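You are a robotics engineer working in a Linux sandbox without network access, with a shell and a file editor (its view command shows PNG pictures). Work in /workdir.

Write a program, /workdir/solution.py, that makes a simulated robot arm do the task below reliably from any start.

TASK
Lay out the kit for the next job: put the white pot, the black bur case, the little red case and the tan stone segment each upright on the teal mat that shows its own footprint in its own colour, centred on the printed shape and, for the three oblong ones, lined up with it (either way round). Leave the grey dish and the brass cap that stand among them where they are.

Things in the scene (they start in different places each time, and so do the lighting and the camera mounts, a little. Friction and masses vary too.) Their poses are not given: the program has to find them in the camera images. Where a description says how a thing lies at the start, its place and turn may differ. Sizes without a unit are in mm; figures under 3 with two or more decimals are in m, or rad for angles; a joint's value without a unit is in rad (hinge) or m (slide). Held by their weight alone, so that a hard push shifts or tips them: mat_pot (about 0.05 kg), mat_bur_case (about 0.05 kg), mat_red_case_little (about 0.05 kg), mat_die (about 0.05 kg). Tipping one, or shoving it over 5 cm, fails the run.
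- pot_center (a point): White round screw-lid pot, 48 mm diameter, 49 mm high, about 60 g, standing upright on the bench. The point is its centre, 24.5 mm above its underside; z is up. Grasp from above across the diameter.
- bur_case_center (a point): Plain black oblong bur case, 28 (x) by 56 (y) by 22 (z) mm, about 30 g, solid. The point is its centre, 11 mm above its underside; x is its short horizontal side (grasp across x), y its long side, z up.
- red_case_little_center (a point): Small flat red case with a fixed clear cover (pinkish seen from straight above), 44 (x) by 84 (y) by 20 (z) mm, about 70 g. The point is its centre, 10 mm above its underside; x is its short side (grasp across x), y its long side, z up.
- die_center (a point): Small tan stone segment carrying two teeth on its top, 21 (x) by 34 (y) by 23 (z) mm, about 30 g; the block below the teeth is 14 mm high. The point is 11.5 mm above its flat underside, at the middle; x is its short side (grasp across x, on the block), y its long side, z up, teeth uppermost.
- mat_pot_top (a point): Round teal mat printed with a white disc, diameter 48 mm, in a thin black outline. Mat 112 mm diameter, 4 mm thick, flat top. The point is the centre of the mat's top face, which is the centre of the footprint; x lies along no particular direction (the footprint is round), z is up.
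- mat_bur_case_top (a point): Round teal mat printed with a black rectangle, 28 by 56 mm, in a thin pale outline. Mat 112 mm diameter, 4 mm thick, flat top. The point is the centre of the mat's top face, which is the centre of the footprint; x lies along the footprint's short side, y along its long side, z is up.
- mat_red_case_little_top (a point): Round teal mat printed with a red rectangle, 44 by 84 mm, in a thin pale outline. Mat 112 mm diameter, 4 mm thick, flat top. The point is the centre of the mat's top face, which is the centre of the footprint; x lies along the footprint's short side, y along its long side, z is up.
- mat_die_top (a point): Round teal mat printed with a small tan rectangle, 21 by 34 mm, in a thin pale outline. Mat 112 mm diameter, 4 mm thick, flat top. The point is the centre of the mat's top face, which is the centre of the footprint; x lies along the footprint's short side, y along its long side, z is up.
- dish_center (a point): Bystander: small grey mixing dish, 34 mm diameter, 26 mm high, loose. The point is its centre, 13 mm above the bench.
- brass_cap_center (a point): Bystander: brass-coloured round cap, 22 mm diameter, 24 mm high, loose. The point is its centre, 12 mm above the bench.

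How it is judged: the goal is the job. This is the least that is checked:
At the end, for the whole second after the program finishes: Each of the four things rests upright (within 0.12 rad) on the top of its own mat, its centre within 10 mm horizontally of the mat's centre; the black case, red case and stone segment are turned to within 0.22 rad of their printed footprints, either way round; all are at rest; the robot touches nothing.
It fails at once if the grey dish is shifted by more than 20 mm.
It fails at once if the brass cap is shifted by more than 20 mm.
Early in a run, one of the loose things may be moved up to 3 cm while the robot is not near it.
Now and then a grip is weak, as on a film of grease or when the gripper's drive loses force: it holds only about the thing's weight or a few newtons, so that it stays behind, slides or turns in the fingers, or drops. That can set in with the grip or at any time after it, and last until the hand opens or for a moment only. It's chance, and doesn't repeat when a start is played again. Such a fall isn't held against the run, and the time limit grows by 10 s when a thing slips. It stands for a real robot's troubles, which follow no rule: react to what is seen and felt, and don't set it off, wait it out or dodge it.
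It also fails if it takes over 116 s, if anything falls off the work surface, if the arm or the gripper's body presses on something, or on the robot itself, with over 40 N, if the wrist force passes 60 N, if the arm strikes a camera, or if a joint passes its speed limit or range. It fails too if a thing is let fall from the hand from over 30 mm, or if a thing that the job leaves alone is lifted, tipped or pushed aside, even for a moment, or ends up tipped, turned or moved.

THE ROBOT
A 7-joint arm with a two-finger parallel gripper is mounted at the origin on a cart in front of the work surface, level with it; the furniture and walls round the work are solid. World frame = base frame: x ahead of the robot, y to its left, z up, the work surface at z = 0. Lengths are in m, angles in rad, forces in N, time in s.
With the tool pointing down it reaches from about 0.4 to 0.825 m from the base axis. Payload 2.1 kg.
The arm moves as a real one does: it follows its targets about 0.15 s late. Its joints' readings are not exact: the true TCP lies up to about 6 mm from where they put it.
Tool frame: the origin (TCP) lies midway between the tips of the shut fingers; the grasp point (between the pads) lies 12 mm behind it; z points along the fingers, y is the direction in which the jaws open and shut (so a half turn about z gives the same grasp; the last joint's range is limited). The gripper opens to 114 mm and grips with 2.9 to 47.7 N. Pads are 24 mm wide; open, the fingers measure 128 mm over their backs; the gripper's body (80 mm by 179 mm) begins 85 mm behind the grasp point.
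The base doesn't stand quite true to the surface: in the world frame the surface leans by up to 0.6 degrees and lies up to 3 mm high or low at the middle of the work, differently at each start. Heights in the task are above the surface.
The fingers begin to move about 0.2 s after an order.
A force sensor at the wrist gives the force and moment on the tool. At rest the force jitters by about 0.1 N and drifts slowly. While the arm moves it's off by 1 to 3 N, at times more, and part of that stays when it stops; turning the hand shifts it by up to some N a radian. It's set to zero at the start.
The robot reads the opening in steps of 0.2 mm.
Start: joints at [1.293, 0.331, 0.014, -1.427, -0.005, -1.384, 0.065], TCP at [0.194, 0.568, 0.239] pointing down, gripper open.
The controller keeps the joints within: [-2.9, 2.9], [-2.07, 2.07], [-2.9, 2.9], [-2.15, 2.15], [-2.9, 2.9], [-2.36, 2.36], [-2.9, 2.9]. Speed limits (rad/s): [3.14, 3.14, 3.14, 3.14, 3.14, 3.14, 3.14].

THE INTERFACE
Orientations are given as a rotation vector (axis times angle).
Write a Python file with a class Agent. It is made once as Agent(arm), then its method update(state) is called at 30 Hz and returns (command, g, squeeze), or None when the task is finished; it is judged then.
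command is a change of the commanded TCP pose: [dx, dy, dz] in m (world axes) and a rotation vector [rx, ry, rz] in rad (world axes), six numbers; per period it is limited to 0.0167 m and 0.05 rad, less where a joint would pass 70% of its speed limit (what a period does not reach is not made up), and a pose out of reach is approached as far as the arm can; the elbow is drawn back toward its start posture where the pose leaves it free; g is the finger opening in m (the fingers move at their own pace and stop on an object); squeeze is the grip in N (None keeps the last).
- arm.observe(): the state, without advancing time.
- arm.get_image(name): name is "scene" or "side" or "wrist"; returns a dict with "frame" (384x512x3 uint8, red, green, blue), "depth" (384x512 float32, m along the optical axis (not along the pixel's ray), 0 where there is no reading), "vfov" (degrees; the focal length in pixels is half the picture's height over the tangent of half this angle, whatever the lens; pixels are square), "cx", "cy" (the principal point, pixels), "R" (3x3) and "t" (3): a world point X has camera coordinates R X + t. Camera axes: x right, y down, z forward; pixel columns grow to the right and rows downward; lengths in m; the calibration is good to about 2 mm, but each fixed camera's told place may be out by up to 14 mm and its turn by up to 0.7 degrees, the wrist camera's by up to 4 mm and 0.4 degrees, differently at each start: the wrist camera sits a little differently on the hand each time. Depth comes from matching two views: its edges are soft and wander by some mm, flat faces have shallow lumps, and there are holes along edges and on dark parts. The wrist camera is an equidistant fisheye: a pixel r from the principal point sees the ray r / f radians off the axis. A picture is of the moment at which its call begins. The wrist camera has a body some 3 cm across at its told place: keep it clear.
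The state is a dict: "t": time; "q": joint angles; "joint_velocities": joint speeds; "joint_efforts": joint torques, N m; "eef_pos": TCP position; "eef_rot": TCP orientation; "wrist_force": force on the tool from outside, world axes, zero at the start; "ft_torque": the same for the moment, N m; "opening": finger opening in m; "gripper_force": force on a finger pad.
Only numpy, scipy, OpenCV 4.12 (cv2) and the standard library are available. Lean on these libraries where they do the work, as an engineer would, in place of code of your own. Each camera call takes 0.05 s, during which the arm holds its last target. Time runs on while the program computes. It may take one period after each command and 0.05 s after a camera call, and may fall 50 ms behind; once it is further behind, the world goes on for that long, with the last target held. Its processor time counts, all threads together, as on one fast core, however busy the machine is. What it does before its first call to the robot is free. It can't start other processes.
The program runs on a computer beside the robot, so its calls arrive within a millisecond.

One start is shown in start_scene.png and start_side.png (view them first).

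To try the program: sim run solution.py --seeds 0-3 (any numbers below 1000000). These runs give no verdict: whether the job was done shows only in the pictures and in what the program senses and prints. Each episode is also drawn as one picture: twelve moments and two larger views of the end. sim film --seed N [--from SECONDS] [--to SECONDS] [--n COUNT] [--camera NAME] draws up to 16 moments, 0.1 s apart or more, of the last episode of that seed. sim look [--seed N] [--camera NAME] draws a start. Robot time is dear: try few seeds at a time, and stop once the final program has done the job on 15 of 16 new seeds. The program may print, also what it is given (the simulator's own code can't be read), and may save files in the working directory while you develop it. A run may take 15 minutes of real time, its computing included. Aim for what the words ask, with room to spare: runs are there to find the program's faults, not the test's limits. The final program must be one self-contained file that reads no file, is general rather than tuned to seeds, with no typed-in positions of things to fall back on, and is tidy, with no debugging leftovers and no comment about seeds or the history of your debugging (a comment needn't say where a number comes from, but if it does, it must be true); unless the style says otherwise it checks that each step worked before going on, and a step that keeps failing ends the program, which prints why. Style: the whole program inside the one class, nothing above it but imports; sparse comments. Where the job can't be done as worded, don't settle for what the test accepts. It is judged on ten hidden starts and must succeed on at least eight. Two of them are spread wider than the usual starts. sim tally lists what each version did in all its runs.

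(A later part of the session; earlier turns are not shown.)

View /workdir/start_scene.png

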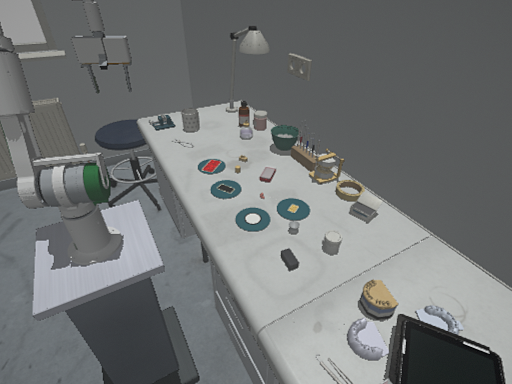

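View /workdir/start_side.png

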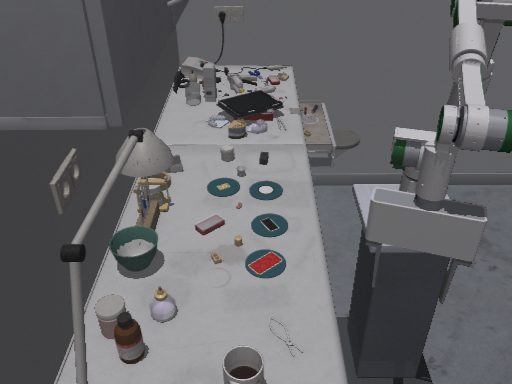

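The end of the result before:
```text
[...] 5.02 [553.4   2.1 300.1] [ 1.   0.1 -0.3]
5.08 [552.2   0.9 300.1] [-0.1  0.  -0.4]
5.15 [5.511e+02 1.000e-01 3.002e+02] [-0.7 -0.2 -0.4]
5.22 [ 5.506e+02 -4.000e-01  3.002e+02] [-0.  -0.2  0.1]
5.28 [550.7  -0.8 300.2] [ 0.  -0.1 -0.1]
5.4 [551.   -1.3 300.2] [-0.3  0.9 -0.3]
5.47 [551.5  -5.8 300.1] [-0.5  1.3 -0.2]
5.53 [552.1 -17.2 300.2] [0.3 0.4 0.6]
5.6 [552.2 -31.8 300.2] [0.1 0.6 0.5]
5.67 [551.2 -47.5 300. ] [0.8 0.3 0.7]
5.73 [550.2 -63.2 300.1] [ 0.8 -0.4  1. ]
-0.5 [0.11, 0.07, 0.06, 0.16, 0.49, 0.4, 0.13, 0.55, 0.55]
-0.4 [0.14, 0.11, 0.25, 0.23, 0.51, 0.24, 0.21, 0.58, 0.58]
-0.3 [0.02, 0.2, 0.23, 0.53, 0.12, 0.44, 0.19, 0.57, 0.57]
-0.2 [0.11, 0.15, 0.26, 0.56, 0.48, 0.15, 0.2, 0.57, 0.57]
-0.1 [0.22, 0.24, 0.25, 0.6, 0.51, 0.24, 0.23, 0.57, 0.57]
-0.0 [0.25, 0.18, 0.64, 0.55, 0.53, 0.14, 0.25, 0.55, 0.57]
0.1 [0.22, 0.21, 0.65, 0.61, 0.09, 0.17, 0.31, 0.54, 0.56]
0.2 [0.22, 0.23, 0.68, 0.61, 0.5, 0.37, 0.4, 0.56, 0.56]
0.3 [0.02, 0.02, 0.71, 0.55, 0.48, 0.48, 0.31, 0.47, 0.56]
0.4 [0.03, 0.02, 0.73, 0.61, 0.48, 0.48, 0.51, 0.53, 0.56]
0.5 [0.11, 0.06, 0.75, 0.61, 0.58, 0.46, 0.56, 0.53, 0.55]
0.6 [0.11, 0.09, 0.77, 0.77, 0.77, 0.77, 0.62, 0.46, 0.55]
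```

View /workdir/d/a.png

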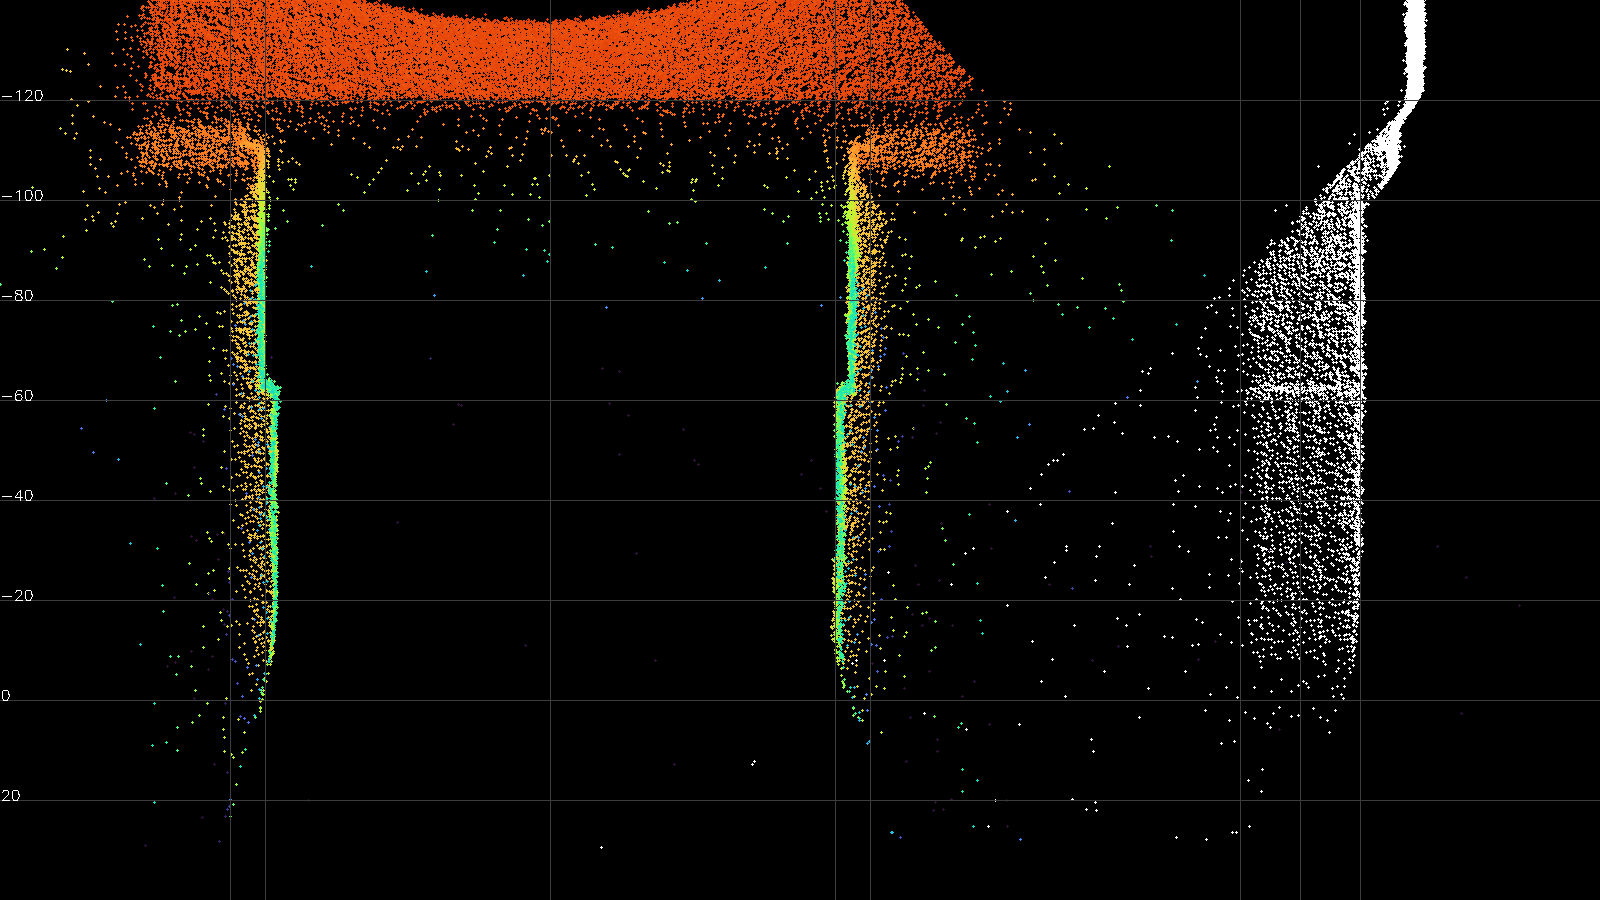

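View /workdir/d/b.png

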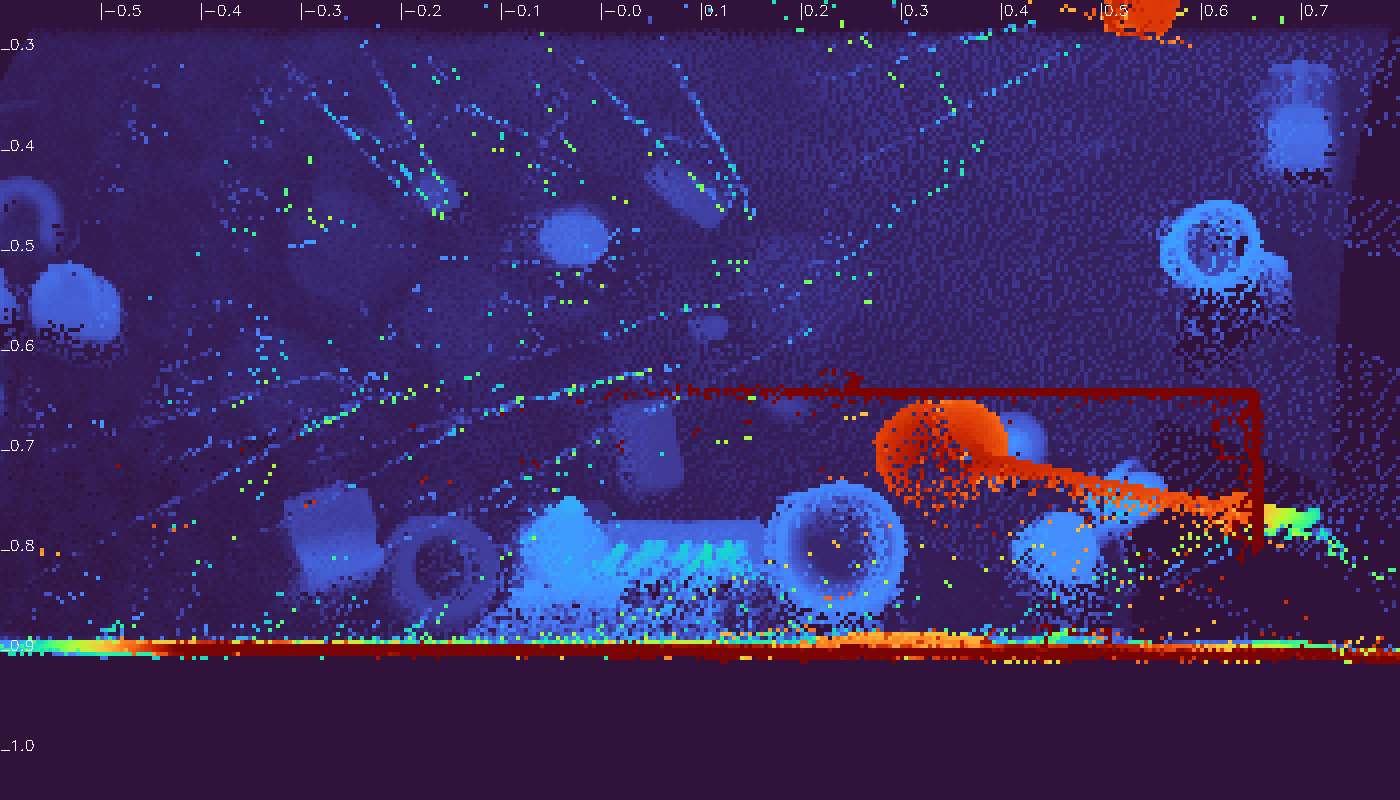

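```bash
cd /workdir; cat > v4.py <<'E'
exec(open('v2.py').read().split('out=[]')[0])
from scipy.spatial.transform import Rotation as Ro
from scipy.optimize import least_squares
def fk(q,L,sg):
    R=np.eye(3);p=np.array([0,0,L[0]]);ps=[p]
    for i,a in enumerate('zyzyzyz'):
        R=R@Ro.from_euler(a,q[i]*sg[i]).as_matrix()
        if i in(1,3,5): p=p+R[:,2]*L[(i+1)//2]; ps.append(p)
    return ps
for sg in ([1,1,1,-1,1,-1,1],[1,1,1,-1,-1,-1,1]):
    r=least_squares(lambda L:np.concatenate([fk(s['q'],L,sg)[-1]-s['eef_pos'] for s in log[::10]]),[.3,.4,.4,.3]); print(r.x,r.cost, fk(log[0]['q'],r.x,sg))
img=np.zeros((1000,1800,3),'u1')
for n,s,im in rec[:2]:
    P=cloud(n,im); m=(im['depth']>0)&(P[...,2]>-.02)&(P[...,1]>-.5)&(P[...,1]<.8)&(P[...,0]<.87)
    for q,c in zip(P[m],im['frame'][m]):
        col=(255,100,100) if n=='scene' else (100,255,100)
        cv2.circle(img,(int(q[0]*1000),int(980-q[2]*1000)),0,col,-1)
        if q[0]>.55: cv2.circle(img,(int(1100+q[1]*800),int(980-q[2]*1000)),0,col,-1)
for z in range(0,10): cv2.line(img,(0,980-z*100),(1800,980-z*100),(60,60,60)); cv2.putText(img,str(z/10),(0,980-z*100),0,.5,(255,255,255)); cv2.line(img,(z*100,0),(z*100,1000),(60,60,60))
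cv2.imwrite('d/a.png',img)
E
python3 v4.py
```

View /workdir/d/a.png

```text
[1.81725499 0.092247   0.54852825 1.55832703] 0.014844506696156364 [array([0.        , 0.        , 1.81725499]), array([0.00820233, 0.02879931, 1.90450653]), array([0.14679545, 0.54963455, 1.80249749]), array([0.1463946 , 0.55522412, 0.24418054])]
[0.33208968 0.49933465 0.43796647 0.48337186] 0.006720162877197527 [array([0.        , 0.        , 0.33208968]), array([0.04439934, 0.15589118, 0.8043838 ]), array([0.15505752, 0.57174647, 0.72293578]), array([0.15079583, 0.57458591, 0.23959105])]
```

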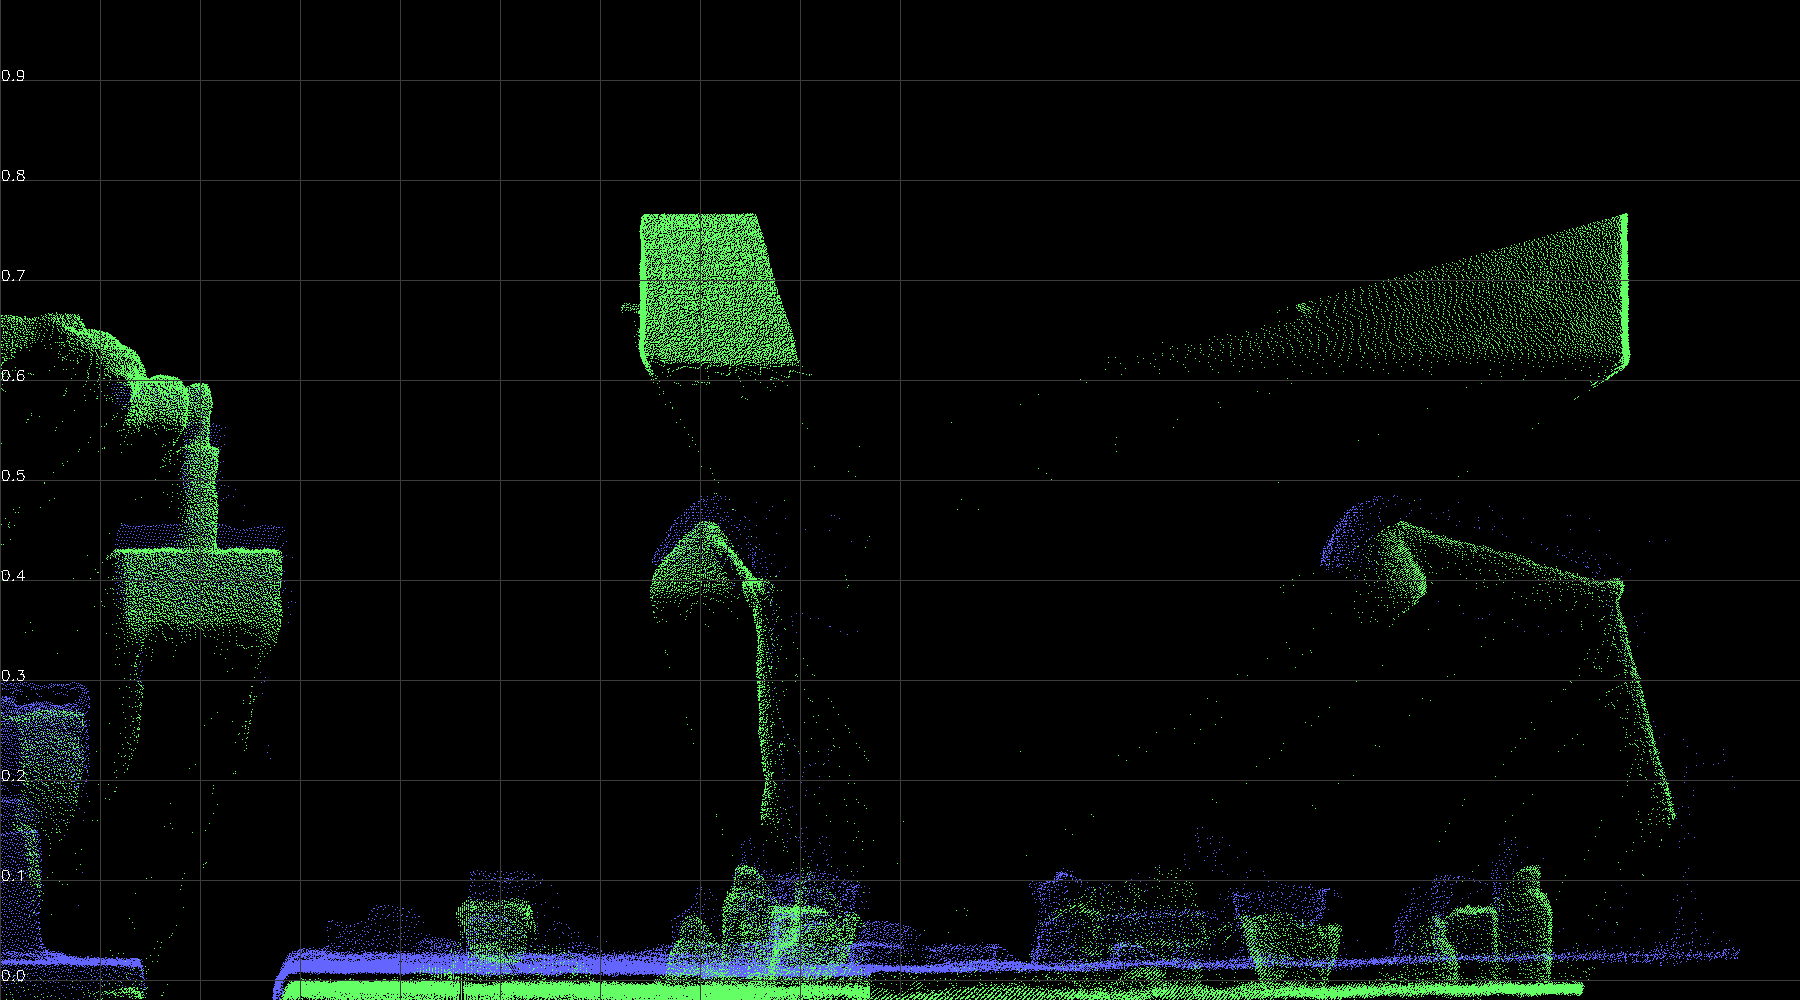

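```bash
cd /workdir; cat > solution.py <<'E'
import cv2
import numpy as np
from scipy import ndimage, sparse
from scipy.sparse.csgraph import dijkstra
from scipy.spatial.transform import Rotation


class Agent:
    """Finds things and mats with the wrist camera, then picks, places and checks each in turn."""

    # width, length, height of the flat top, fingertip height when gripping
    THINGS = {
        "pot": (0.048, 0.048, 0.049, 0.010),
        "bur case": (0.028, 0.056, 0.022, 0.005),
        "red case": (0.044, 0.084, 0.020, 0.005),
        "stone segment": (0.021, 0.034, 0.014, 0.003),
    }
    MAT_RADIUS, MAT_HEIGHT, OUTLINE = 0.056, 0.004, 0.003
    OPEN, SQUEEZE = 0.114, 25.0
    LOOK_HEIGHT, CLEARANCE = 0.10, 0.014
    SURVEY = ((0.51, 0.24, 0.27), (0.52, -0.05, 0.27), (0.52, -0.33, 0.27))
    MAP_ORIGIN, MAP_SHAPE, CELL = np.array([0.25, -0.60]), (168, 300), 0.004
    DT, TIME_LIMIT, MAX_TRIES = 1 / 30, 116.0, 5

    def __init__(self, arm):
        cv2.setNumThreads(1)
        self.arm = arm
        self.gap = self.OPEN
        self.things, self.mats = {}, {}
        self.heights = np.zeros(self.MAP_SHAPE, np.float32)
        self.mount_error = np.zeros(3)
        self.rays = {}
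        self.deadline = self.TIME_LIMIT
        self.steps = self.job()

    def update(self, state):
        self.state = state
        try:
            command = next(self.steps, None)
        except RuntimeError as error:
            print(f"Stopped at {state['t']:.1f} s: {error}")
            return None
        return None if command is None else (command, self.gap, self.SQUEEZE)

    def say(self, text):
        print(f"{self.state['t']:5.1f} s  {text}")

    # ---- the job ----

    def job(self):
        self.pos, self.rot = self.measured_pose()
        self.yaw = self.rot.as_euler("ZYX")[0]
        self.map_overhead()
        self.calibrate_mount()
        yield from self.survey()
        tries = dict.fromkeys(self.THINGS, 0)
        todo = set(self.THINGS)
        while todo:
            name = min(sorted(todo), key=self.effort)
            tries[name] += 1
            if tries[name] > self.MAX_TRIES:
                raise RuntimeError(f"the {name} is not on its mat after {self.MAX_TRIES} tries")
            if self.state["t"] > self.deadline - 10:
                raise RuntimeError(f"no time left for the {name}")
            if (yield from self.transfer(name)):
                todo.remove(name)
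            if not todo and self.state["t"] < self.deadline - 22:
                yield from self.survey()
                todo = {n for n in self.THINGS if not self.in_place(n, 0.008, 0.25)}
        self.say("the kit is laid out")

    def survey(self):
        stops = sorted(self.SURVEY, key=lambda p: p[1], reverse=bool(self.pos[1] > 0))
        if self.pos[2] < 0.2:
            yield from self.travel(stops[0][:2], np.pi / 2, self.LOOK_HEIGHT, self.plane[2])
        for _ in range(2):
            for stop in stops:
                yield from self.move(stop, np.pi / 2)
                yield from self.wait(0.25)
                self.look()
            missing = [f"the {n}" for n in self.THINGS if n not in self.things]
            missing += [f"the {n}'s mat" for n in self.THINGS if n not in self.mats]
            if not missing:
                break
            stops = [np.add(p, (-0.03, -0.07, -0.05)) for p in stops[::-1]]
        else:
            raise RuntimeError("cannot find " + ", ".join(missing))

    def effort(self, name):
        thing, mat = self.things[name], self.mats[name]
        crowding = self.plan_grip(name)[0]
        return np.linalg.norm(mat["xy"] - self.pos[:2]) + 0.1 * crowding

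    def transfer(self, name):
        """One try at a thing; True once it is seen to be in place."""
        if self.mats[name]["look"] < self.state["t"] - 25:
            yield from self.inspect(name, self.mats, 3)
        yield from self.inspect(name, self.things, 1)
        if self.in_place(name, 0.005, 0.13):
            return True
        if not (yield from self.pick(name)):
            return False
        if not (yield from self.place(name)):
            return False
        found = self.look()
        if ("thing", name) not in found or ("mat", name) not in found:
            return False
        offset, turn = self.misplacement(name)
        self.say(f"{name} put down {offset * 1000:.1f} mm and {turn:.2f} rad from its footprint")
        return self.in_place(name, 0.005, 0.13)

    def misplacement(self, name):
        thing, mat = self.things[name], self.mats[name]
        turn = 0.0 if name == "pot" else abs(self.half_turn(thing["yaw"] - mat["yaw"]))
        return np.linalg.norm(thing["xy"] - mat["xy"]), turn

    def in_place(self, name, max_offset, max_turn):
        offset, turn = self.misplacement(name)
        return offset < max_offset and turn < max_turn

    def inspect(self, name, table, yaw_index):
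        """Hover over a thing or a mat until it has been measured from close by."""
        key = ("mat" if table is self.mats else "thing", name)
        self.gap = self.OPEN
        for attempt in range(4):
            target = table[name]
            yaw = self.plan_grip(name)[1]
            if key[0] == "mat":
                azimuth = self.azimuth(target["xy"])
                yaw = np.clip(yaw, azimuth - 2.0, azimuth + 2.0)
            yield from self.travel(target["xy"], yaw, self.LOOK_HEIGHT, target["bench"])
            yield from self.settle(0.004)
            if key in self.look():
                if np.linalg.norm(table[name]["xy"] - target["xy"]) < 0.04:
                    table[name]["look"] = self.state["t"]
                    return
            elif attempt % 2 == 0:
                self.say(f"{key[0]} of the {name} not where expected, searching")
                yield from self.survey()
        raise RuntimeError(f"cannot see the {name}" + ("'s mat" if key[0] == "mat" else " standing upright"))

    def pick(self, name):
        width, _, height, _ = self.THINGS[name]
        thing = self.things[name]
        crowding, yaw, gap, _, _ = self.plan_grip(name)
        tip = self.tip_height(name, yaw, gap)
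        self.gap = gap
        above = thing["bench"] + thing["base"] + height + 0.02
        if abs(yaw - self.yaw) > 0.3:
            yield from self.move([*thing["xy"], self.pos[2]], yaw)
        yield from self.move([*thing["xy"], above], yaw)
        yield from self.settle(0.001)
        yield from self.wait_fingers()
        if (yield from self.lower(thing["bench"] + tip)):
            if self.state["eef_pos"][2] > thing["bench"] + tip + 0.005:
                self.say(f"fingers met something on the way down to the {name}")
                yield from self.rise(thing["bench"])
                return False
            yield from self.move(self.pos + [0, 0, 0.002], yaw)
        self.gap = 0.0
        yield from self.wait_fingers()
        if abs(self.state["opening"] - width) > 0.005:
            self.say(f"bad grip on the {name}: opening {self.state['opening'] * 1000:.0f} mm")
            yield from self.release(gap, thing["bench"])
            return False
        self.hang = self.state["eef_pos"][2] - thing["bench"] - thing["base"]
        self.grip_reference = self.held_profile(name)
        self.erase(self.heights, name)
        return True

    def place(self, name):
        mat, start = self.mats[name], self.things[name]
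        _, _, _, yaw, gap = self.plan_grip(name, self.yaw)
        self.slip = None
        arrived = yield from self.travel(mat["xy"], yaw, self.hang + self.MAT_HEIGHT + self.CLEARANCE,
                                         mat["bench"], held=name)
        if arrived:
            yield from self.settle(0.001)
            self.check_grip(name)
        if self.slip is not None:
            self.say(f"the {name} slipped in the fingers")
            self.deadline = self.TIME_LIMIT + 10
        bench = mat["bench"] if arrived else self.bench
        if self.state["opening"] > self.THINGS[name][0] / 2:
            support = self.MAT_HEIGHT if self.over_mat(self.pos[:2], 0.02) else 0.0
            yield from self.lower(min(bench + support + self.hang + (self.slip or 0.0), self.pos[2]))
        self.things[name] = dict(start, xy=self.pos[:2].copy(), bench=bench,
                                 yaw=self.yaw, look=-np.inf)
        yield from self.release(gap, bench)
        return arrived

    def release(self, gap, bench):
        self.gap = gap
        yield from self.wait_fingers()
        yield from self.rise(bench)

    def rise(self, bench):
        yield from self.move([*self.pos[:2], bench + self.LOOK_HEIGHT], self.yaw)
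        self.gap = self.OPEN
        yield from self.wait_fingers()

    def held_profile(self, name):
        """Distance below the TCP of the held thing's top, at three spots along it."""
        width, length, height, _ = self.THINGS[name]
        image = self.arm.get_image("wrist")
        pos, rot = self.measured_pose(self.arm.observe())
        spots = np.array([[x * length, 0, self.hang - height] for x in (-0.25, 0.0, 0.25)])
        camera = (rot.apply(spots + self.mount_error) + pos) @ image["R"].T + image["t"]
        radial = np.linalg.norm(camera[:, :2], axis=1, keepdims=True)
        pixels = camera[:, :2] / radial * np.arctan2(radial, camera[:, 2:]) * self.focal(image)
        profile = []
        for u, v in np.rint(pixels + [image["cx"], image["cy"]]).astype(int):
            patch = image["depth"][v - 4:v + 5, u - 6:u + 7]
            profile.append(np.median(patch[patch > 0]) if (patch > 0).sum() > 15 else np.nan)
        return np.array(profile)

    def check_grip(self, name):
        """Notes in self.slip how far the thing has sunk in the fingers, if it has moved."""
        if self.state["opening"] < self.THINGS[name][0] - 0.006:
            self.slip = self.slip or 0.0
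            return
        change = self.held_profile(name) - self.grip_reference
        change = change[np.isfinite(change)]
        if len(change) and np.abs(change).max() > 0.004:
            self.slip = max(0.0, 0.9 * np.median(change))

    # ---- planning ----

    @staticmethod
    def half_turn(angle):
        return (angle + np.pi / 2) % np.pi - np.pi / 2

    @staticmethod
    def azimuth(xy):
        return np.arctan2(xy[1], xy[0])

    def cells(self, xy):
        index = np.floor((np.asarray(xy) - self.MAP_ORIGIN) / self.CELL).astype(int)
        index = np.clip(index, 0, np.subtract(self.MAP_SHAPE, 1))
        return index[..., 0], index[..., 1]

    def local_cells(self, xy, yaw, where):
        """Centres of the chosen map cells in a frame at xy, turned by yaw."""
        offset = (np.argwhere(where) + 0.5) * self.CELL + self.MAP_ORIGIN - xy
        c, s = np.cos(yaw), np.sin(yaw)
        return offset @ [c, s], offset @ [-s, c]

    def erase(self, heights, name):
        width, length = self.THINGS[name][:2]
        thing = self.things[name]
        x, y = self.local_cells(thing["xy"], thing["yaw"], np.ones(self.MAP_SHAPE, bool))
        if name == "pot":
            inside = np.hypot(x, y) < width / 2 + 0.016
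        else:
            inside = (abs(x) < length / 2 + 0.010) & (abs(y) < width / 2 + 0.010)
        heights[inside.reshape(self.MAP_SHAPE)] = 0.0

    def over_mat(self, xy, margin):
        return any(np.linalg.norm(xy - m["xy"]) < self.MAT_RADIUS + margin for m in self.mats.values())

    def tip_height(self, name, yaw, gap):
        thing = self.things[name]
        side = np.array([-np.sin(yaw), np.cos(yaw)]) * gap / 2
        on_mat = any(self.over_mat(thing["xy"] + s * side, 0.016) for s in (-1, 1))
        return max(thing["base"] + self.THINGS[name][3], self.MAT_HEIGHT + 0.0025 if on_mat else 0.0)

    def hand_options(self, name, target, yaws, heights):
        """For each yaw: how crowded the hand is at the target, and the best finger opening."""
        width, _, _, tip = self.THINGS[name]
        occupied = heights > 0.0055
        tall = heights[occupied]
        options = []
        for yaw in yaws:
            x, y = self.local_cells(target["xy"], yaw, occupied)
            beside = np.hypot(np.maximum(abs(x) - 0.012, 0), np.maximum(abs(y) - width / 2 - 0.007, 0))
            room = beside.min(initial=0.04)
            slack = np.clip(room / 2, 0.005, 0.011)
            body = np.hypot(np.maximum(abs(x) - 0.04, 0), np.maximum(abs(y) - 0.09, 0))
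            body_room = body[tall > tip + 0.085].min(initial=0.03)
            crowding = 150 * (0.04 - room) ** 2 / 0.04 + 100 * (0.03 - body_room)
            options.append((crowding, yaw, width + 2 * slack))
        return options

    def plan_grip(self, name, pick_yaw=None):
        """Returns cost, yaw and opening for picking, yaw and opening for placing."""
        heights = self.heights.copy()
        if pick_yaw is None:
            self.erase(heights, name)
        options = []
        for target in (self.things[name], self.mats[name]):
            if name == "pot":
                yaws = np.arange(-12, 13) * np.pi / 12
            else:
                yaws = self.half_turn(target["yaw"]) + np.pi * np.arange(-1, 2)
            yaws = yaws[abs(yaws - self.azimuth(target["xy"])) < 2.4]
            options.append(self.hand_options(name, target, yaws, heights))
        if pick_yaw is not None:
            options[0] = [(0.0, pick_yaw, self.OPEN)]
        return min((c1 + c2 + 0.3 * abs(y1 - self.yaw) + 0.5 * abs(y2 - y1), y1, g1, y2, g2)
                   for c1, y1, g1 in options[0] for c2, y2, g2 in options[1])

    def hull(self, held):
        """Points on the underside of the hand and its load: x, y and height over the TCP."""
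        half_gap = self.THINGS[held][0] / 2 if held else self.OPEN / 2
        boxes = [(0.0, 0.012, half_gap + 0.008, 0.0), (0.0, 0.04, 0.09, 0.097), (0.085, 0.02, 0.02, 0.16)]
        if held:
            boxes.append((0.0, self.THINGS[held][1] / 2, half_gap, -self.hang))
        return np.array([(x0 + x, y, z) for x0, dx, dy, z in boxes
                         for x in np.linspace(-dx, dx, 2 + int(dx / 0.006))
                         for y in np.linspace(-dy, dy, 2 + int(dy / 0.006))])

    def grow(self, heights, radius):
        size = 2 * int(np.ceil(radius / self.CELL)) + 1
        return cv2.dilate(heights, cv2.getStructuringElement(cv2.MORPH_ELLIPSE, (size, size)))

    def route(self, goal, underside, radius):
        """A smooth path that goes round, rather than over, whatever is higher than the underside."""
        start, step = self.pos[:2], 3
        excess = np.maximum(self.grow(self.heights, radius + 0.016) + self.CLEARANCE - underside - 0.003, 0)
        x, y = (np.indices(self.MAP_SHAPE) + 0.5) * self.CELL + self.MAP_ORIGIN[:, None, None]
        reach = np.hypot(x, y)
        barred = (reach < 0.41) | (reach > 0.76) | (x < 0.35) | self.overhead
        cost = 1 + 2 * (excess > 0) + 200 * excess + 40 * barred
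        line = np.linspace(start, goal, 60)
        if cost[self.cells(line)].max() <= 1 or np.linalg.norm(goal - start) < 0.05:
            return line
        cost = cost[1::step, 1::step]
        node = np.arange(cost.size).reshape(cost.shape)
        pairs = [(node[1:], node[:-1], 1), (node[:, 1:], node[:, :-1], 1),
                 (node[1:, 1:], node[:-1, :-1], 1.414), (node[1:, :-1], node[:-1, 1:], 1.414)]
        a, b = (np.concatenate([p[k].ravel() for p in pairs]) for k in (0, 1))
        length = np.concatenate([np.full(p[0].size, p[2]) for p in pairs])
        graph = sparse.csr_matrix((length * (cost.flat[a] + cost.flat[b]), (a, b)), (cost.size,) * 2)
        first, last = (node[tuple(i // step for i in self.cells(p))] for p in (start, goal))
        _, previous = dijkstra(graph, directed=False, indices=last, return_predecessors=True)
        chain = [first]
        while chain[-1] != last:
            chain.append(previous[chain[-1]])
        path = (np.column_stack(np.unravel_index(chain, cost.shape)) + 0.5) * step * self.CELL + self.MAP_ORIGIN
        path[0], path[-1] = start, goal
        padded = np.pad(path, ((10, 10), (0, 0)), "reflect", reflect_type="odd")
        path = ndimage.gaussian_filter1d(padded, 2.0, axis=0)[10:-10]
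        return self.resample(path, np.linspace(0, 1, 60))

    @staticmethod
    def resample(path, shares):
        run = np.r_[0, np.cumsum(np.linalg.norm(np.diff(path[:, :3], axis=0), axis=1) + 1e-7)]
        return np.column_stack([np.interp(shares * run[-1], run, column) for column in path.T])

    # ---- motion ----

    def measured_pose(self, state=None):
        state = state or self.state
        return np.array(state["eef_pos"], float), Rotation.from_rotvec(state["eef_rot"])

    def step_to(self, pos, yaw):
        rot = Rotation.from_euler("ZYX", [yaw, 0, np.pi])
        command = np.r_[pos - self.pos, (rot * self.rot.inv()).as_rotvec()]
        self.pos, self.rot, self.yaw = np.array(pos, float), rot, yaw
        return command

    def wait(self, seconds):
        for _ in range(round(seconds / self.DT)):
            yield np.zeros(6)

    def wait_fingers(self):
        start, history = self.state["t"], []
        while self.state["t"] < start + 2.5:
            history.append(self.state["opening"])
            if self.gap > 0 and abs(history[-1] - self.gap) < 0.0015:
                return
            if self.state["t"] > start + 0.45 and np.ptp(history[-5:]) < 0.0003:
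                return
            yield np.zeros(6)

    def follow(self, path, speed, held=None):
        """Runs along rows of x, y, z, yaw; with a thing held, stops early if it slips."""
        length = np.linalg.norm(np.diff(path[:, :3], axis=0), axis=1).sum()
        turn = abs(path[-1, 3] - path[0, 3])
        duration = max(1.57 * length / speed, 1.57 * turn / 1.3, 2.2 * np.sqrt(length), 0.1)
        count = int(np.ceil(duration / self.DT))
        shares = (1 - np.cos(np.pi * np.arange(1, count + 1) / count)) / 2
        for i, row in enumerate(self.resample(path, shares)):
            yield self.step_to(row[:3], row[3])
            if held and i % 3 == 2:
                self.check_grip(held)
                if self.slip is not None and (self.state["opening"] < 0.01 or self.free_below(held)):
                    return False
        return True

    def free_below(self, name):
        x, y = self.local_cells(self.pos[:2], self.yaw, self.heights > 0.0055)
        width, length = self.THINGS[name][:2]
        return not ((abs(x) < length / 2 + 0.008) & (abs(y) < width / 2 + 0.022)).any()

    def move(self, pos, yaw, speed=0.4, held=None):
        return (yield from self.follow(np.array([[*self.pos, self.yaw], [*pos, yaw]]), speed, held))

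    def travel(self, goal, yaw, height, goal_bench, held=None):
        """Goes to goal with the TCP at least this high over the bench, and clear of all that is mapped."""
        hull = self.hull(held)
        low = hull[hull[:, 2] <= 0]
        xy = self.route(np.asarray(goal), height + low[:, 2].min(), np.hypot(low[:, 0], low[:, 1]).max())
        yaws = np.linspace(self.yaw, yaw, len(xy))
        c, s = np.cos(yaws)[:, None], np.sin(yaws)[:, None]
        swept = np.stack([c * hull[:, 0] - s * hull[:, 1], s * hull[:, 0] + c * hull[:, 1]], -1) + xy[:, None]
        below = self.grow(self.heights, 0.008)[self.cells(swept)]
        need = np.maximum((below - hull[:, 2]).max(1) + self.CLEARANCE, height)
        spacing = np.linalg.norm(np.diff(xy, axis=0), axis=1).mean()
        span = int(min(0.03 / (spacing + 1e-9), len(xy))) + 1
        need = ndimage.uniform_filter1d(ndimage.maximum_filter1d(need, 2 * span + 1), 2 * span + 1, mode="nearest")
        bench = np.linspace(self.plane @ [*self.pos[:2], 1], goal_bench, len(xy))
        path = np.column_stack([xy, bench + need, yaws])
        arrived = True
        if self.pos[2] < path[0, 2] - 0.005:
            arrived = yield from self.move(path[0, :3], self.yaw, 0.15, held)
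        elif self.pos[2] > 0.2:
            path[:, 2] = np.maximum(path[:, 2], self.pos[2] - 1.5 * spacing * np.arange(len(xy)))
        if arrived:
            path = np.vstack([[*self.pos, self.yaw], path, [*goal, bench[-1] + need[-1], yaw]])
            arrived = yield from self.follow(path, 0.3 if held else 0.4, held)
        self.bench = bench[np.linalg.norm(xy - self.pos[:2], axis=1).argmin()]
        return arrived

    def settle(self, tolerance):
        """Lets the arm catch up, then trims out what is left of its following error."""
        yield from self.wait(0.25)
        for _ in range(30):
            pos, rot = self.measured_pose()
            error = np.r_[self.pos - pos, (self.rot * rot.inv()).as_rotvec()]
            if np.linalg.norm(error[:3]) < tolerance and np.linalg.norm(error[3:]) < 0.015:
                return
            yield 0.08 * error
        if np.linalg.norm(error[:3]) > 0.008:
            raise RuntimeError(f"the arm cannot reach {self.pos.round(3)}")

    def lower(self, z):
        """Goes straight down to z, slowing at the end; True if it met something first."""
        rest = self.state["wrist_force"][2]
        speed, idle = 0.0, 0
        while idle < 6:
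            if self.state["wrist_force"][2] - rest > 4.0:
                yield self.step_to([*self.pos[:2], self.state["eef_pos"][2]], self.yaw)
                yield from self.wait(0.15)
                return True
            left = self.pos[2] - z
            speed = min(speed + 0.01, 0.06, 0.012 + 2.5 * left)
            idle += left < 1e-6
            yield self.step_to(self.pos - [0, 0, min(max(left, 0.0), speed * self.DT)], self.yaw)
        return False

    # ---- seeing ----

    @staticmethod
    def focal(image):
        return image["depth"].shape[0] / 2 / np.tan(np.radians(image["vfov"]) / 2)

    def cloud(self, camera):
        """Returns the picture, the camera's place, the rays per unit depth and the world points."""
        image = self.arm.get_image(camera)
        if camera not in self.rays:
            v, u = np.indices(image["depth"].shape)
            x, y = (u - image["cx"]) / self.focal(image), (v - image["cy"]) / self.focal(image)
            angle = np.hypot(x, y) + 1e-9
            scale = np.tan(angle) / angle if camera == "wrist" else 1.0
            self.rays[camera] = np.dstack([x * scale, y * scale, np.ones_like(x)]).astype(np.float32)
        origin = -image["R"].T @ image["t"]
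        if camera == "wrist":
            origin = origin - self.measured_pose()[1].apply(self.mount_error)
        nearest = ndimage.distance_transform_edt(image["depth"] <= 0, return_distances=False, return_indices=True)
        depth = cv2.medianBlur(image["depth"][tuple(nearest)], 3)
        rays = self.rays[camera] @ image["R"].astype(np.float32)
        return image, origin, rays, rays * depth[..., None] + origin.astype(np.float32)

    def map_overhead(self):
        """Marks where the upright wrist would come near something hanging over the bench."""
        image, _, _, points = self.cloud("scene")
        high = (image["depth"] > 0) & (points[..., 2] > 0.25) & (points[..., 2] < 0.55) & (points[..., 0] > 0.45)
        high = cv2.erode(high.astype(np.uint8), np.ones((3, 3), np.uint8)) > 0
        marks = np.zeros(self.MAP_SHAPE, np.uint8)
        marks[self.cells(points[high][:, :2])] = 1
        self.overhead = self.grow(marks, 0.08) > 0

    def calibrate_mount(self):
        """Finds the wrist camera's offset from where it sees the open fingers."""
        image, _, _, points = self.cloud("wrist")
        pos, rot = self.measured_pose()
        x, y, z = rot.inv().apply(points[image["depth"] > 0] - pos).T
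        half = self.state["opening"] / 2
        finger = (abs(abs(y) - half) < 0.016) & (abs(x) < 0.025) & (z > -0.09) & (z < -0.015)
        pad = finger & (abs(x) < 0.005) & (z > -0.05)
        if min((pad & (y > 0)).sum(), (pad & (y < 0)).sum()) < 30:
            raise RuntimeError("the wrist camera does not see the fingers")
        dy = (np.median(y[pad & (y > 0)]) + np.median(y[pad & (y < 0)])) / 2
        outward = abs(y - dy) - np.median(abs(y[pad] - dy))
        dx = np.median(x[finger & (outward > 0.0035) & (outward < 0.006) & (x > 0)]) - 0.012
        inner = finger & (abs(x - dx) < 0.006)
        order = np.argsort(z[inner])
        step = z[inner][order][np.cumsum(outward[inner][order] - 0.0012).argmax()]
        self.mount_error = np.array([dx, dy, step + 0.062])

    def look(self):
        """Takes a wrist picture and updates the bench plane, the map, the things and the mats."""
        image, origin, rays, points = self.cloud("wrist")
        pos, rot = self.measured_pose()
        tool = (points - pos.astype(np.float32)) @ rot.as_matrix().astype(np.float32)
        hand = (tool[..., 2] < 0.02) & (abs(tool[..., 0]) < 0.07) & (abs(tool[..., 1]) < 0.13)
        hand[[0, -1]] = hand[:, [0, -1]] = True
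        clear = cv2.dilate(hand.astype(np.uint8), np.ones((11, 11), np.uint8)) == 0
        x, y, z = np.moveaxis(points, -1, 0)
        work = clear & (x > 0.31) & (x < 0.80) & (abs(y) < 0.48)

        colour = image["frame"].astype(np.float32)
        level = work & (abs(z) < 0.025)
        if level.sum() < 5000:
            raise RuntimeError("the bench is not in view")
        colour = (colour + 4) / (np.percentile(colour[level][::10], 70, axis=0) + 4)
        teal = colour[..., 0] < 0.78 * colour[..., 1:].min(-1)
        sample = points[level & ~teal][::7].astype(float)
        design = np.column_stack([sample[:, :2], np.ones(len(sample))])
        self.plane = np.array([0, 0, np.median(sample[:, 2])])
        for band in (0.006, 0.003, 0.002, 0.002):
            near = abs(sample[:, 2] - design @ self.plane) < band
            self.plane = np.linalg.lstsq(design[near], sample[near, 2], rcond=None)[0]
        normal = np.array([-self.plane[0], -self.plane[1], 1], np.float32)
        h = cv2.medianBlur((points @ normal - self.plane[2]).astype(np.float32), 5)

        mapped = clear & (image["depth"] > 0) & (h > -0.02) & (h < 0.2)
        fresh = np.full(self.MAP_SHAPE, -1, np.float32)
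        np.maximum.at(fresh, self.cells(points[mapped][:, :2]), h[mapped])
        self.heights = np.where(fresh > -1, fresh, self.heights)

        def project(mask, height):
            """Where the rays of these pixels meet a level this high over the bench."""
            reach = (self.plane[2] + height - origin @ normal) / (rays[mask] @ normal)
            return (origin[:2] + rays[mask][:, :2] * reach[:, None]).astype(np.float32)

        found = self.find_mats(work, h, teal, project, origin)
        return found | self.find_things(work, h, colour, points, project, origin)

    @staticmethod
    def blobs(mask, smallest):
        count, labels, stats, _ = cv2.connectedComponentsWithStats(mask.astype(np.uint8))
        return [labels == i for i in range(1, count) if stats[i, cv2.CC_STAT_AREA] >= smallest]

    @staticmethod
    def rectangle(xy):
        """Centre, short side, long side and direction of the long side."""
        centre, (a, b), degrees = cv2.minAreaRect(xy)
        return np.array(centre), min(a, b), max(a, b), np.radians(degrees + (90 if b > a else 0))

    def record(self, table, name, origin, **entry):
        """Stores a sighting, unless a closer one of the same place is already held."""
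        entry["bench"] = self.plane @ [*entry["xy"], 1]
        entry["range"] = np.linalg.norm(origin - [*entry["xy"], 0])
        entry["look"] = -np.inf
        old = table.get(name)
        if old and np.linalg.norm(old["xy"] - entry["xy"]) < 0.008:
            entry["look"] = old["look"]
            if np.linalg.norm(entry["xy"] - self.pos[:2]) > 0.045 and entry["range"] > old["range"]:
                return
        table[name] = entry

    def find_mats(self, work, h, teal, project, origin):
        found = set()
        for blob in self.blobs(work & teal & (h > -0.003) & (h < 0.009), 600):
            centre, radius = cv2.minEnclosingCircle(project(blob, self.MAT_HEIGHT))
            if abs(radius - self.MAT_RADIUS) > 0.004:
                continue
            centre, name, yaw = np.array(centre), None, None
            holes = self.blobs(ndimage.binary_fill_holes(blob) & ~blob, 100)
            if holes:
                hole = max(holes, key=np.sum)
                middle, short, long, yaw = self.rectangle(project(hole, self.MAT_HEIGHT))
                if np.percentile(h[hole], 95) < 0.009 and np.linalg.norm(middle - centre) < 0.005:
                    misfit = {n: max(abs(short - s[0] - 2 * self.OUTLINE), abs(long - s[1] - 2 * self.OUTLINE))
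                              for n, s in self.THINGS.items()}
                    if min(misfit.values()) < 0.008:
                        name = min(misfit, key=misfit.get)
            if name is None:
                name = next((n for n, m in self.mats.items() if np.linalg.norm(m["xy"] - centre) < 0.045), None)
                if name is None:
                    continue
                yaw = self.mats[name]["yaw"]
            self.record(self.mats, name, origin, xy=centre, yaw=yaw)
            found.add(("mat", name))
        return found

    def find_things(self, work, h, colour, points, project, origin):
        red, green, blue = np.moveaxis(colour, -1, 0)
        tan = (red > 1.3 * blue) & (green > 1.12 * blue)
        dark = colour.max(-1) < 0.45
        masks = {
            "pot": (h > 0.038) & ~tan,
            "bur case": (h > 0.013) & (h < 0.036) & dark & ~tan,
            "red case": (h > 0.013) & (h < 0.036) & ~tan,
            "stone segment": (h > 0.008) & (h < 0.036) & tan,
        }
        rim = cv2.dilate((~work).astype(np.uint8), np.ones((3, 3), np.uint8)) > 0
        found = set()
        for name, mask in masks.items():
            width, length, height, _ = self.THINGS[name]
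            best = None
            for blob in self.blobs(cv2.morphologyEx((mask & work).astype(np.uint8), cv2.MORPH_OPEN,
                                                    np.ones((3, 3), np.uint8)), 100):
                top = np.median(h[blob])
                if rim[blob].any() or not -0.004 < top - height < 0.009:
                    continue
                centre = points[blob][:, :2].mean(0)
                base = self.MAT_HEIGHT if self.over_mat(centre, 0.0) else 0.0
                face = blob & (h > base + 0.6 * height)
                if face.sum() < 60:
                    continue
                outline = (project(face, base + height) + points[face][:, :2]) / 2
                centre, short, long, yaw = self.rectangle(outline)
                misfit = max(abs(short - width), abs(long - length), abs(top - base - height))
                if misfit < 0.008 and (best is None or misfit < best[0]):
                    best = misfit, centre, yaw, base
            if best:
                self.record(self.things, name, origin, xy=best[1], yaw=best[2], base=best[3])
                found.add(("thing", name))
        return found
E
cat > off.py <<'E'
import pickle,glob,sys,time,numpy as np,cv2,importlib
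from solution import Agent
class Arm:
    def get_image(s,n): return s.im
rec,log=pickle.load(open(sorted(glob.glob('d/probe*'))[-1],'rb'))
arm=Arm(); a=Agent(arm)
for i,(n,s,im) in enumerate(rec):
    arm.im=im; a.state=s; a.pos=s['eef_pos']; t=time.time()
    if n=='scene': a.map_overhead()
    elif i==2: a.calibrate_mount(); print(a.mount_error)
    elif i>2:
        a.things={};f=a.look()
        print(i,time.time()-t)
        for k,n in sorted(f): print('  ',k,n,{q:np.round(v,4).tolist() for q,v in (a.things if k=='thing' else a.mats)[n].items()})
E
python3 off.py
```

```text
[-0.0002602   0.00132706  0.00013104]
3 0.05355501174926758
   thing bur case {'xy': [0.4408, 0.0894], 'yaw': 0.8643, 'base': 0.0, 'bench': 0.0096, 'range': 0.5899, 'look': -inf}
   thing stone segment {'xy': [0.6545, 0.1929], 'yaw': 1.3805, 'base': 0.0, 'bench': 0.0084, 'range': 0.5656, 'look': -inf}
4 0.05800580978393555
   mat bur case {'xy': [0.5385, 0.206], 'yaw': 0.5794, 'bench': 0.0091, 'range': 0.4811, 'look': -inf}
   mat stone segment {'xy': [0.5733, -0.1257], 'yaw': 1.1916, 'bench': 0.008, 'range': 0.5971, 'look': -inf}
   thing bur case {'xy': [0.4508, 0.0983], 'yaw': 0.8789, 'base': 0.0, 'bench': 0.0095, 'range': 0.5122, 'look': -inf}
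   thing pot {'xy': [0.4898, -0.0196], 'yaw': 1.786, 'base': 0.0, 'bench': 0.0089, 'range': 0.5471, 'look': -inf}
   thing red case {'xy': [0.6936, 0.0546], 'yaw': 0.1941, 'base': 0.0, 'bench': 0.0075, 'range': 0.5242, 'look': -inf}
   thing stone segment {'xy': [0.6536, 0.1899], 'yaw': 1.5082, 'base': 0.0, 'bench': 0.0082, 'range': 0.4873, 'look': -inf}
5 0.06058645248413086
   mat bur case {'xy': [0.5385, 0.206], 'yaw': 0.5794, 'bench': 0.0091, 'range': 0.4811, 'look': -inf}
   mat pot {'xy': [0.5003, -0.2465], 'yaw': 1.2557, 'bench': 0.0077, 'range': 0.5851, 'look': -inf}
   mat stone segment {'xy': [0.5725, -0.1271], 'yaw': 1.2463, 'bench': 0.0075, 'range': 0.5227, 'look': -inf}
   thing bur case {'xy': [0.4496, 0.0965], 'yaw': 0.8933, 'base': 0.0, 'bench': 0.0092, 'range': 0.4958, 'look': -inf}
   thing pot {'xy': [0.4889, -0.0206], 'yaw': 1.2246, 'base': 0.0, 'bench': 0.0085, 'range': 0.4975, 'look': -inf}
   thing red case {'xy': [0.6933, 0.0531], 'yaw': 0.1644, 'base': 0.0, 'bench': 0.0071, 'range': 0.4954, 'look': -inf}
   thing stone segment {'xy': [0.6533, 0.1884], 'yaw': 1.4058, 'base': 0.0, 'bench': 0.0079, 'range': 0.4984, 'look': -inf}
6 0.058776140213012695
   mat pot {'xy': [0.4997, -0.2478], 'yaw': 2.8149, 'bench': 0.0072, 'range': 0.5168, 'look': -inf}
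   mat stone segment {'xy': [0.5724, -0.1285], 'yaw': 1.248, 'bench': 0.0071, 'range': 0.4829, 'look': -inf}
   thing bur case {'xy': [0.4482, 0.0952], 'yaw': 0.8801, 'base': 0.0, 'bench': 0.0091, 'range': 0.5224, 'look': -inf}
   thing pot {'xy': [0.4891, -0.0233], 'yaw': 2.776, 'base': 0.0, 'bench': 0.0083, 'range': 0.4891, 'look': -inf}
7 0.06507086753845215
   mat pot {'xy': [0.5008, -0.2471], 'yaw': 1.6187, 'bench': 0.0062, 'range': 0.4071, 'look': -inf}
   mat stone segment {'xy': [0.573, -0.1284], 'yaw': 1.2452, 'bench': 0.0061, 'range': 0.3642, 'look': -inf}
   thing pot {'xy': [0.4887, -0.0236], 'yaw': 2.3323, 'base': 0.0, 'bench': 0.0073, 'range': 0.3726, 'look': -inf}
8 0.05740976333618164
   mat bur case {'xy': [0.539, 0.2065], 'yaw': 0.5806, 'bench': 0.0082, 'range': 0.3621, 'look': -inf}
   mat stone segment {'xy': [0.573, -0.1284], 'yaw': 1.2452, 'bench': 0.0061, 'range': 0.3642, 'look': -inf}
   thing pot {'xy': [0.491, -0.0188], 'yaw': 1.2125, 'base': 0.0, 'bench': 0.0079, 'range': 0.4445, 'look': -inf}
   thing stone segment {'xy': [0.6549, 0.1903], 'yaw': 1.3363, 'base': 0.0, 'bench': 0.0073, 'range': 0.3708, 'look': -inf}
```

```bash
cd /workdir; cat > wrap.txt <<'E'

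import pickle, time
Base = Agent
class Rec:
    def __init__(s, arm): s.arm=arm; s.rec=[]
    def observe(s): return s.arm.observe()
    def get_image(s,n):
        im=s.arm.get_image(n); s.rec.append((n,s.a.state,im,s.a.pos.copy(),s.tag)); return im
class Agent(Base):
    TOUCH=TOUCHFLAG
    def __init__(s,arm):
        r=Rec(arm); r.a=s; r.tag='init'; super().__init__(r); s.log=[]; s.touched=not s.TOUCH
    def update(s,st):
        out=super().update(st); s.log.append((st,s.pos.copy(),s.yaw,s.gap))
        if out is None:
            f='d/run%d.pkl'%(time.time()*10%1e7); print(f, s.mount_error.round(4))
            pickle.dump((s.arm.rec,s.log,s.mount_error,s.heights),open(f,'wb'))
        return out
    def look(s):
        s.arm.tag='look'; f=super().look(); s.arm.tag='held'; return f
    def pick(s,name):
        t=s.things[name]; s.say(f"pick {name} {t['xy'].round(3)} yaw {t['yaw']:.2f} plan {np.round(s.plan_grip(name),3)} mat {s.mats[name]['xy'].round(3)}")
        s.cur=t; r=yield from super().pick(name)
        s.say(f"  gripped {r} open {s.state['opening']:.4f} F {s.state['gripper_force']:.1f} hang {getattr(s,'hang',0):.4f} {getattr(s,'grip_reference',0)}"); return r
    def lower(s,z):
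        if not s.touched:
            s.touched=True
            r=yield from super().lower(z)
            r0=s.state['wrist_force'][2]
            while s.state['wrist_force'][2]-r0<2 and s.pos[2]>z-.02: yield s.step_to(s.pos-[0,0,.0002],s.yaw)
            s.say(f"TOUCH at {s.state['eef_pos'][2]-s.cur['bench']:.4f} cmd {s.pos[2]-s.cur['bench']:.4f}")
            yield from s.move([*s.pos[:2],z],s.yaw); yield from s.wait(.3)
            return r
        r=yield from super().lower(z)
        if r: s.say(f"  contact {s.state['eef_pos'][2]-z:.4f}")
        return r
E
mk(){ (cat solution.py; sed "s/TOUCHFLAG/$1/" wrap.txt) > dev.py; }; mk True; sim run dev.py --seeds 0-1
```

```text
seed 0: stopped at 91.02 s: the program stopped with an error, or used up its computing time (91.02 s, 0.44 s of it while the program computed)
  peaks (forces smoothed over 0.04 s; joint_speed as a share of its limit): {'wrist_N': 6.72, 'joint_speed': 0.49}
  printed:
    Traceback (most recent call last):
      File "/workdir/dev.py", line 639, in update
        pickle.dump((s.arm.rec,s.log,s.mount_error,s.heights),open(f,'wb'))
        ~~~~~~~~~~~^^^^^^^^^^^^^^^^^^^^^^^^^^^^^^^^^^^^^^^^^^^^^^^^^^^^^^^^
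    OSError: [Errno 27] File too large
      8.0 s  pick pot [ 0.489 -0.021] yaw 2.33 plan [1.333 1.571 0.069 1.571 0.07 ] mat [ 0.5   -0.248]
     13.2 s  TOUCH at -0.0039 cmd -0.0048
     14.4 s    gripped True open 0.0471 F 25.0 hang 0.0098 [0.16394287 0.16064629 0.15717825]
     16.0 s  the pot slipped in the fingers
     21.0 s  pick stone segment [0.656 0.191] yaw 1.41 plan [4.648 1.406 0.043 1.236 0.031] mat [ 0.574 -0.128]
     23.6 s    gripped True open 0.0181 F 24.9 hang 0.0028 [0.18145066 0.17999154 0.18272677]
     24.8 s  the stone segment slipped in the fingers
     29.1 s  pick pot [ 0.524 -0.136] yaw 1.82 plan [1.323 1.571 0.07  1.571 0.07 ] mat [ 0.5   -0.248]
     32.1 s    gripped True open 0.0471 F 25.0 hang 0.0094 [0.16337888 0.16008423 0.15690532]
     33.8 s  the pot slipped in the fingers
     40.0 s  pick pot [ 0.562 -0.226] yaw 0.20 plan [ 3.514 -0.524  0.07   0.785  0.065] mat [ 0.5   -0.248]
     42.9 s    gripped True open 0.0490 F 23.9 hang 0.0078 [0.15660399 0.15462986 0.15283431]
     48.9 s  pot put down 4.4 mm and 0.00 rad from its footprint
     51.6 s  pick stone segment [0.638 0.135] yaw 1.37 plan [0.388 1.37  0.043 1.238 0.043] mat [ 0.574 -0.128]
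     54.2 s    gripped True open 0.0181 F 24.8 hang 0.0016 [0.18017557 0.1790762  0.18160653]
     55.2 s  the stone segment slipped in the fingers
     60.4 s  pick bur case [0.449 0.099] yaw 0.86 plan [0.138 0.857 0.05  0.582 0.05 ] mat [0.538 0.206]
     63.1 s    gripped True open 0.0278 F 25.0 hang 0.0044 [0.18341646 0.17974162 0.17625508]
     67.8 s  bur case put down 2.3 mm and 0.01 rad from its footprint
     69.1 s  pick stone segment [0.623 0.091] yaw 1.34 plan [1.922 1.342 0.039 1.238 0.043] mat [ 0.574 -0.128]
     71.6 s    gripped True open 0.0181 F 24.8 hang 0.0022 [0.181063   0.17920837 0.18213624]
     72.6 s  the stone segment slipped in the fingers
     78.0 s  pick stone segment [0.61 0.04] yaw 1.31 plan [1.15  1.312 0.043 1.238 0.043] mat [ 0.574 -0.128]
     80.5 s    gripped True open 0.0181 F 24.8 hang 0.0023 [0.18081808 0.17923707 0.18230727]
     81.4 s  the stone segment slipped in the fingers
     84.7 s  pick stone segment [ 0.614 -0.   ] yaw 1.29 plan [0.719 1.289 0.043 1.238 0.043] mat [ 0.574 -0.128]
     87.2 s    gripped True open 0.0181 F 24.9 hang 0.0024 [0.1811827  0.17909043 0.1823964 ]
     88.1 s  the stone segment slipped in the fingers
    Stopped at 91.0 s: the stone segment is not on its mat after 5 tries
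    d/run2139479.pkl [-0.0003  0.0014 -0.0003]
seed 1: stopped at 52.62 s: the arm or the gripper's body pressed on something with over 40 N (arm wrist2 on bench_lamp_c17) (52.62 s, 0.32 s of it while the program computed)
  peaks (forces smoothed over 0.04 s; joint_speed as a share of its limit): {'wrist_N': 4.47, 'joint_speed': 0.45}
  printed:
     12.7 s  pick red case [ 0.578 -0.189] yaw 1.96 plan [ 1.019  1.956  0.066 -0.071  0.066] mat [0.628 0.136]
     16.3 s  TOUCH at -0.0025 cmd -0.0038
     17.4 s    gripped True open 0.0440 F 25.0 hang 0.0048 [0.18786386 0.18220136 0.17637154]
     24.7 s  red case put down 0.7 mm and 0.02 rad from its footprint
     27.6 s  pick stone segment [ 0.651 -0.251] yaw 0.65 plan [0.133 0.645 0.043 0.392 0.043] mat [0.511 0.008]
     30.3 s    gripped True open 0.0181 F 24.8 hang 0.0030 [0.18266426 0.18025763 0.18396719]
     31.8 s  the stone segment slipped in the fingers
     35.1 s  pick stone segment [ 0.592 -0.144] yaw 0.60 plan [0.122 0.601 0.043 0.392 0.043] mat [0.511 0.008]
     37.8 s    gripped True open 0.0181 F 24.9 hang 0.0029 [0.18280397 0.18022403 0.18375237]
     39.2 s  the stone segment slipped in the fingers
     42.4 s  pick stone segment [ 0.533 -0.035] yaw 0.50 plan [0.071 0.504 0.043 0.392 0.043] mat [0.511 0.008]
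     45.0 s    gripped True open 0.0181 F 24.9 hang 0.0029 [0.1828109  0.18033235 0.1838208 ]
     49.4 s  stone segment put down 0.4 mm and 0.00 rad from its footprint
seed 0 drawn, picture: /workdir/pics/film_3_0.png
seed 1 drawn, picture: /workdir/pics/film_3_1.png
2 run
```

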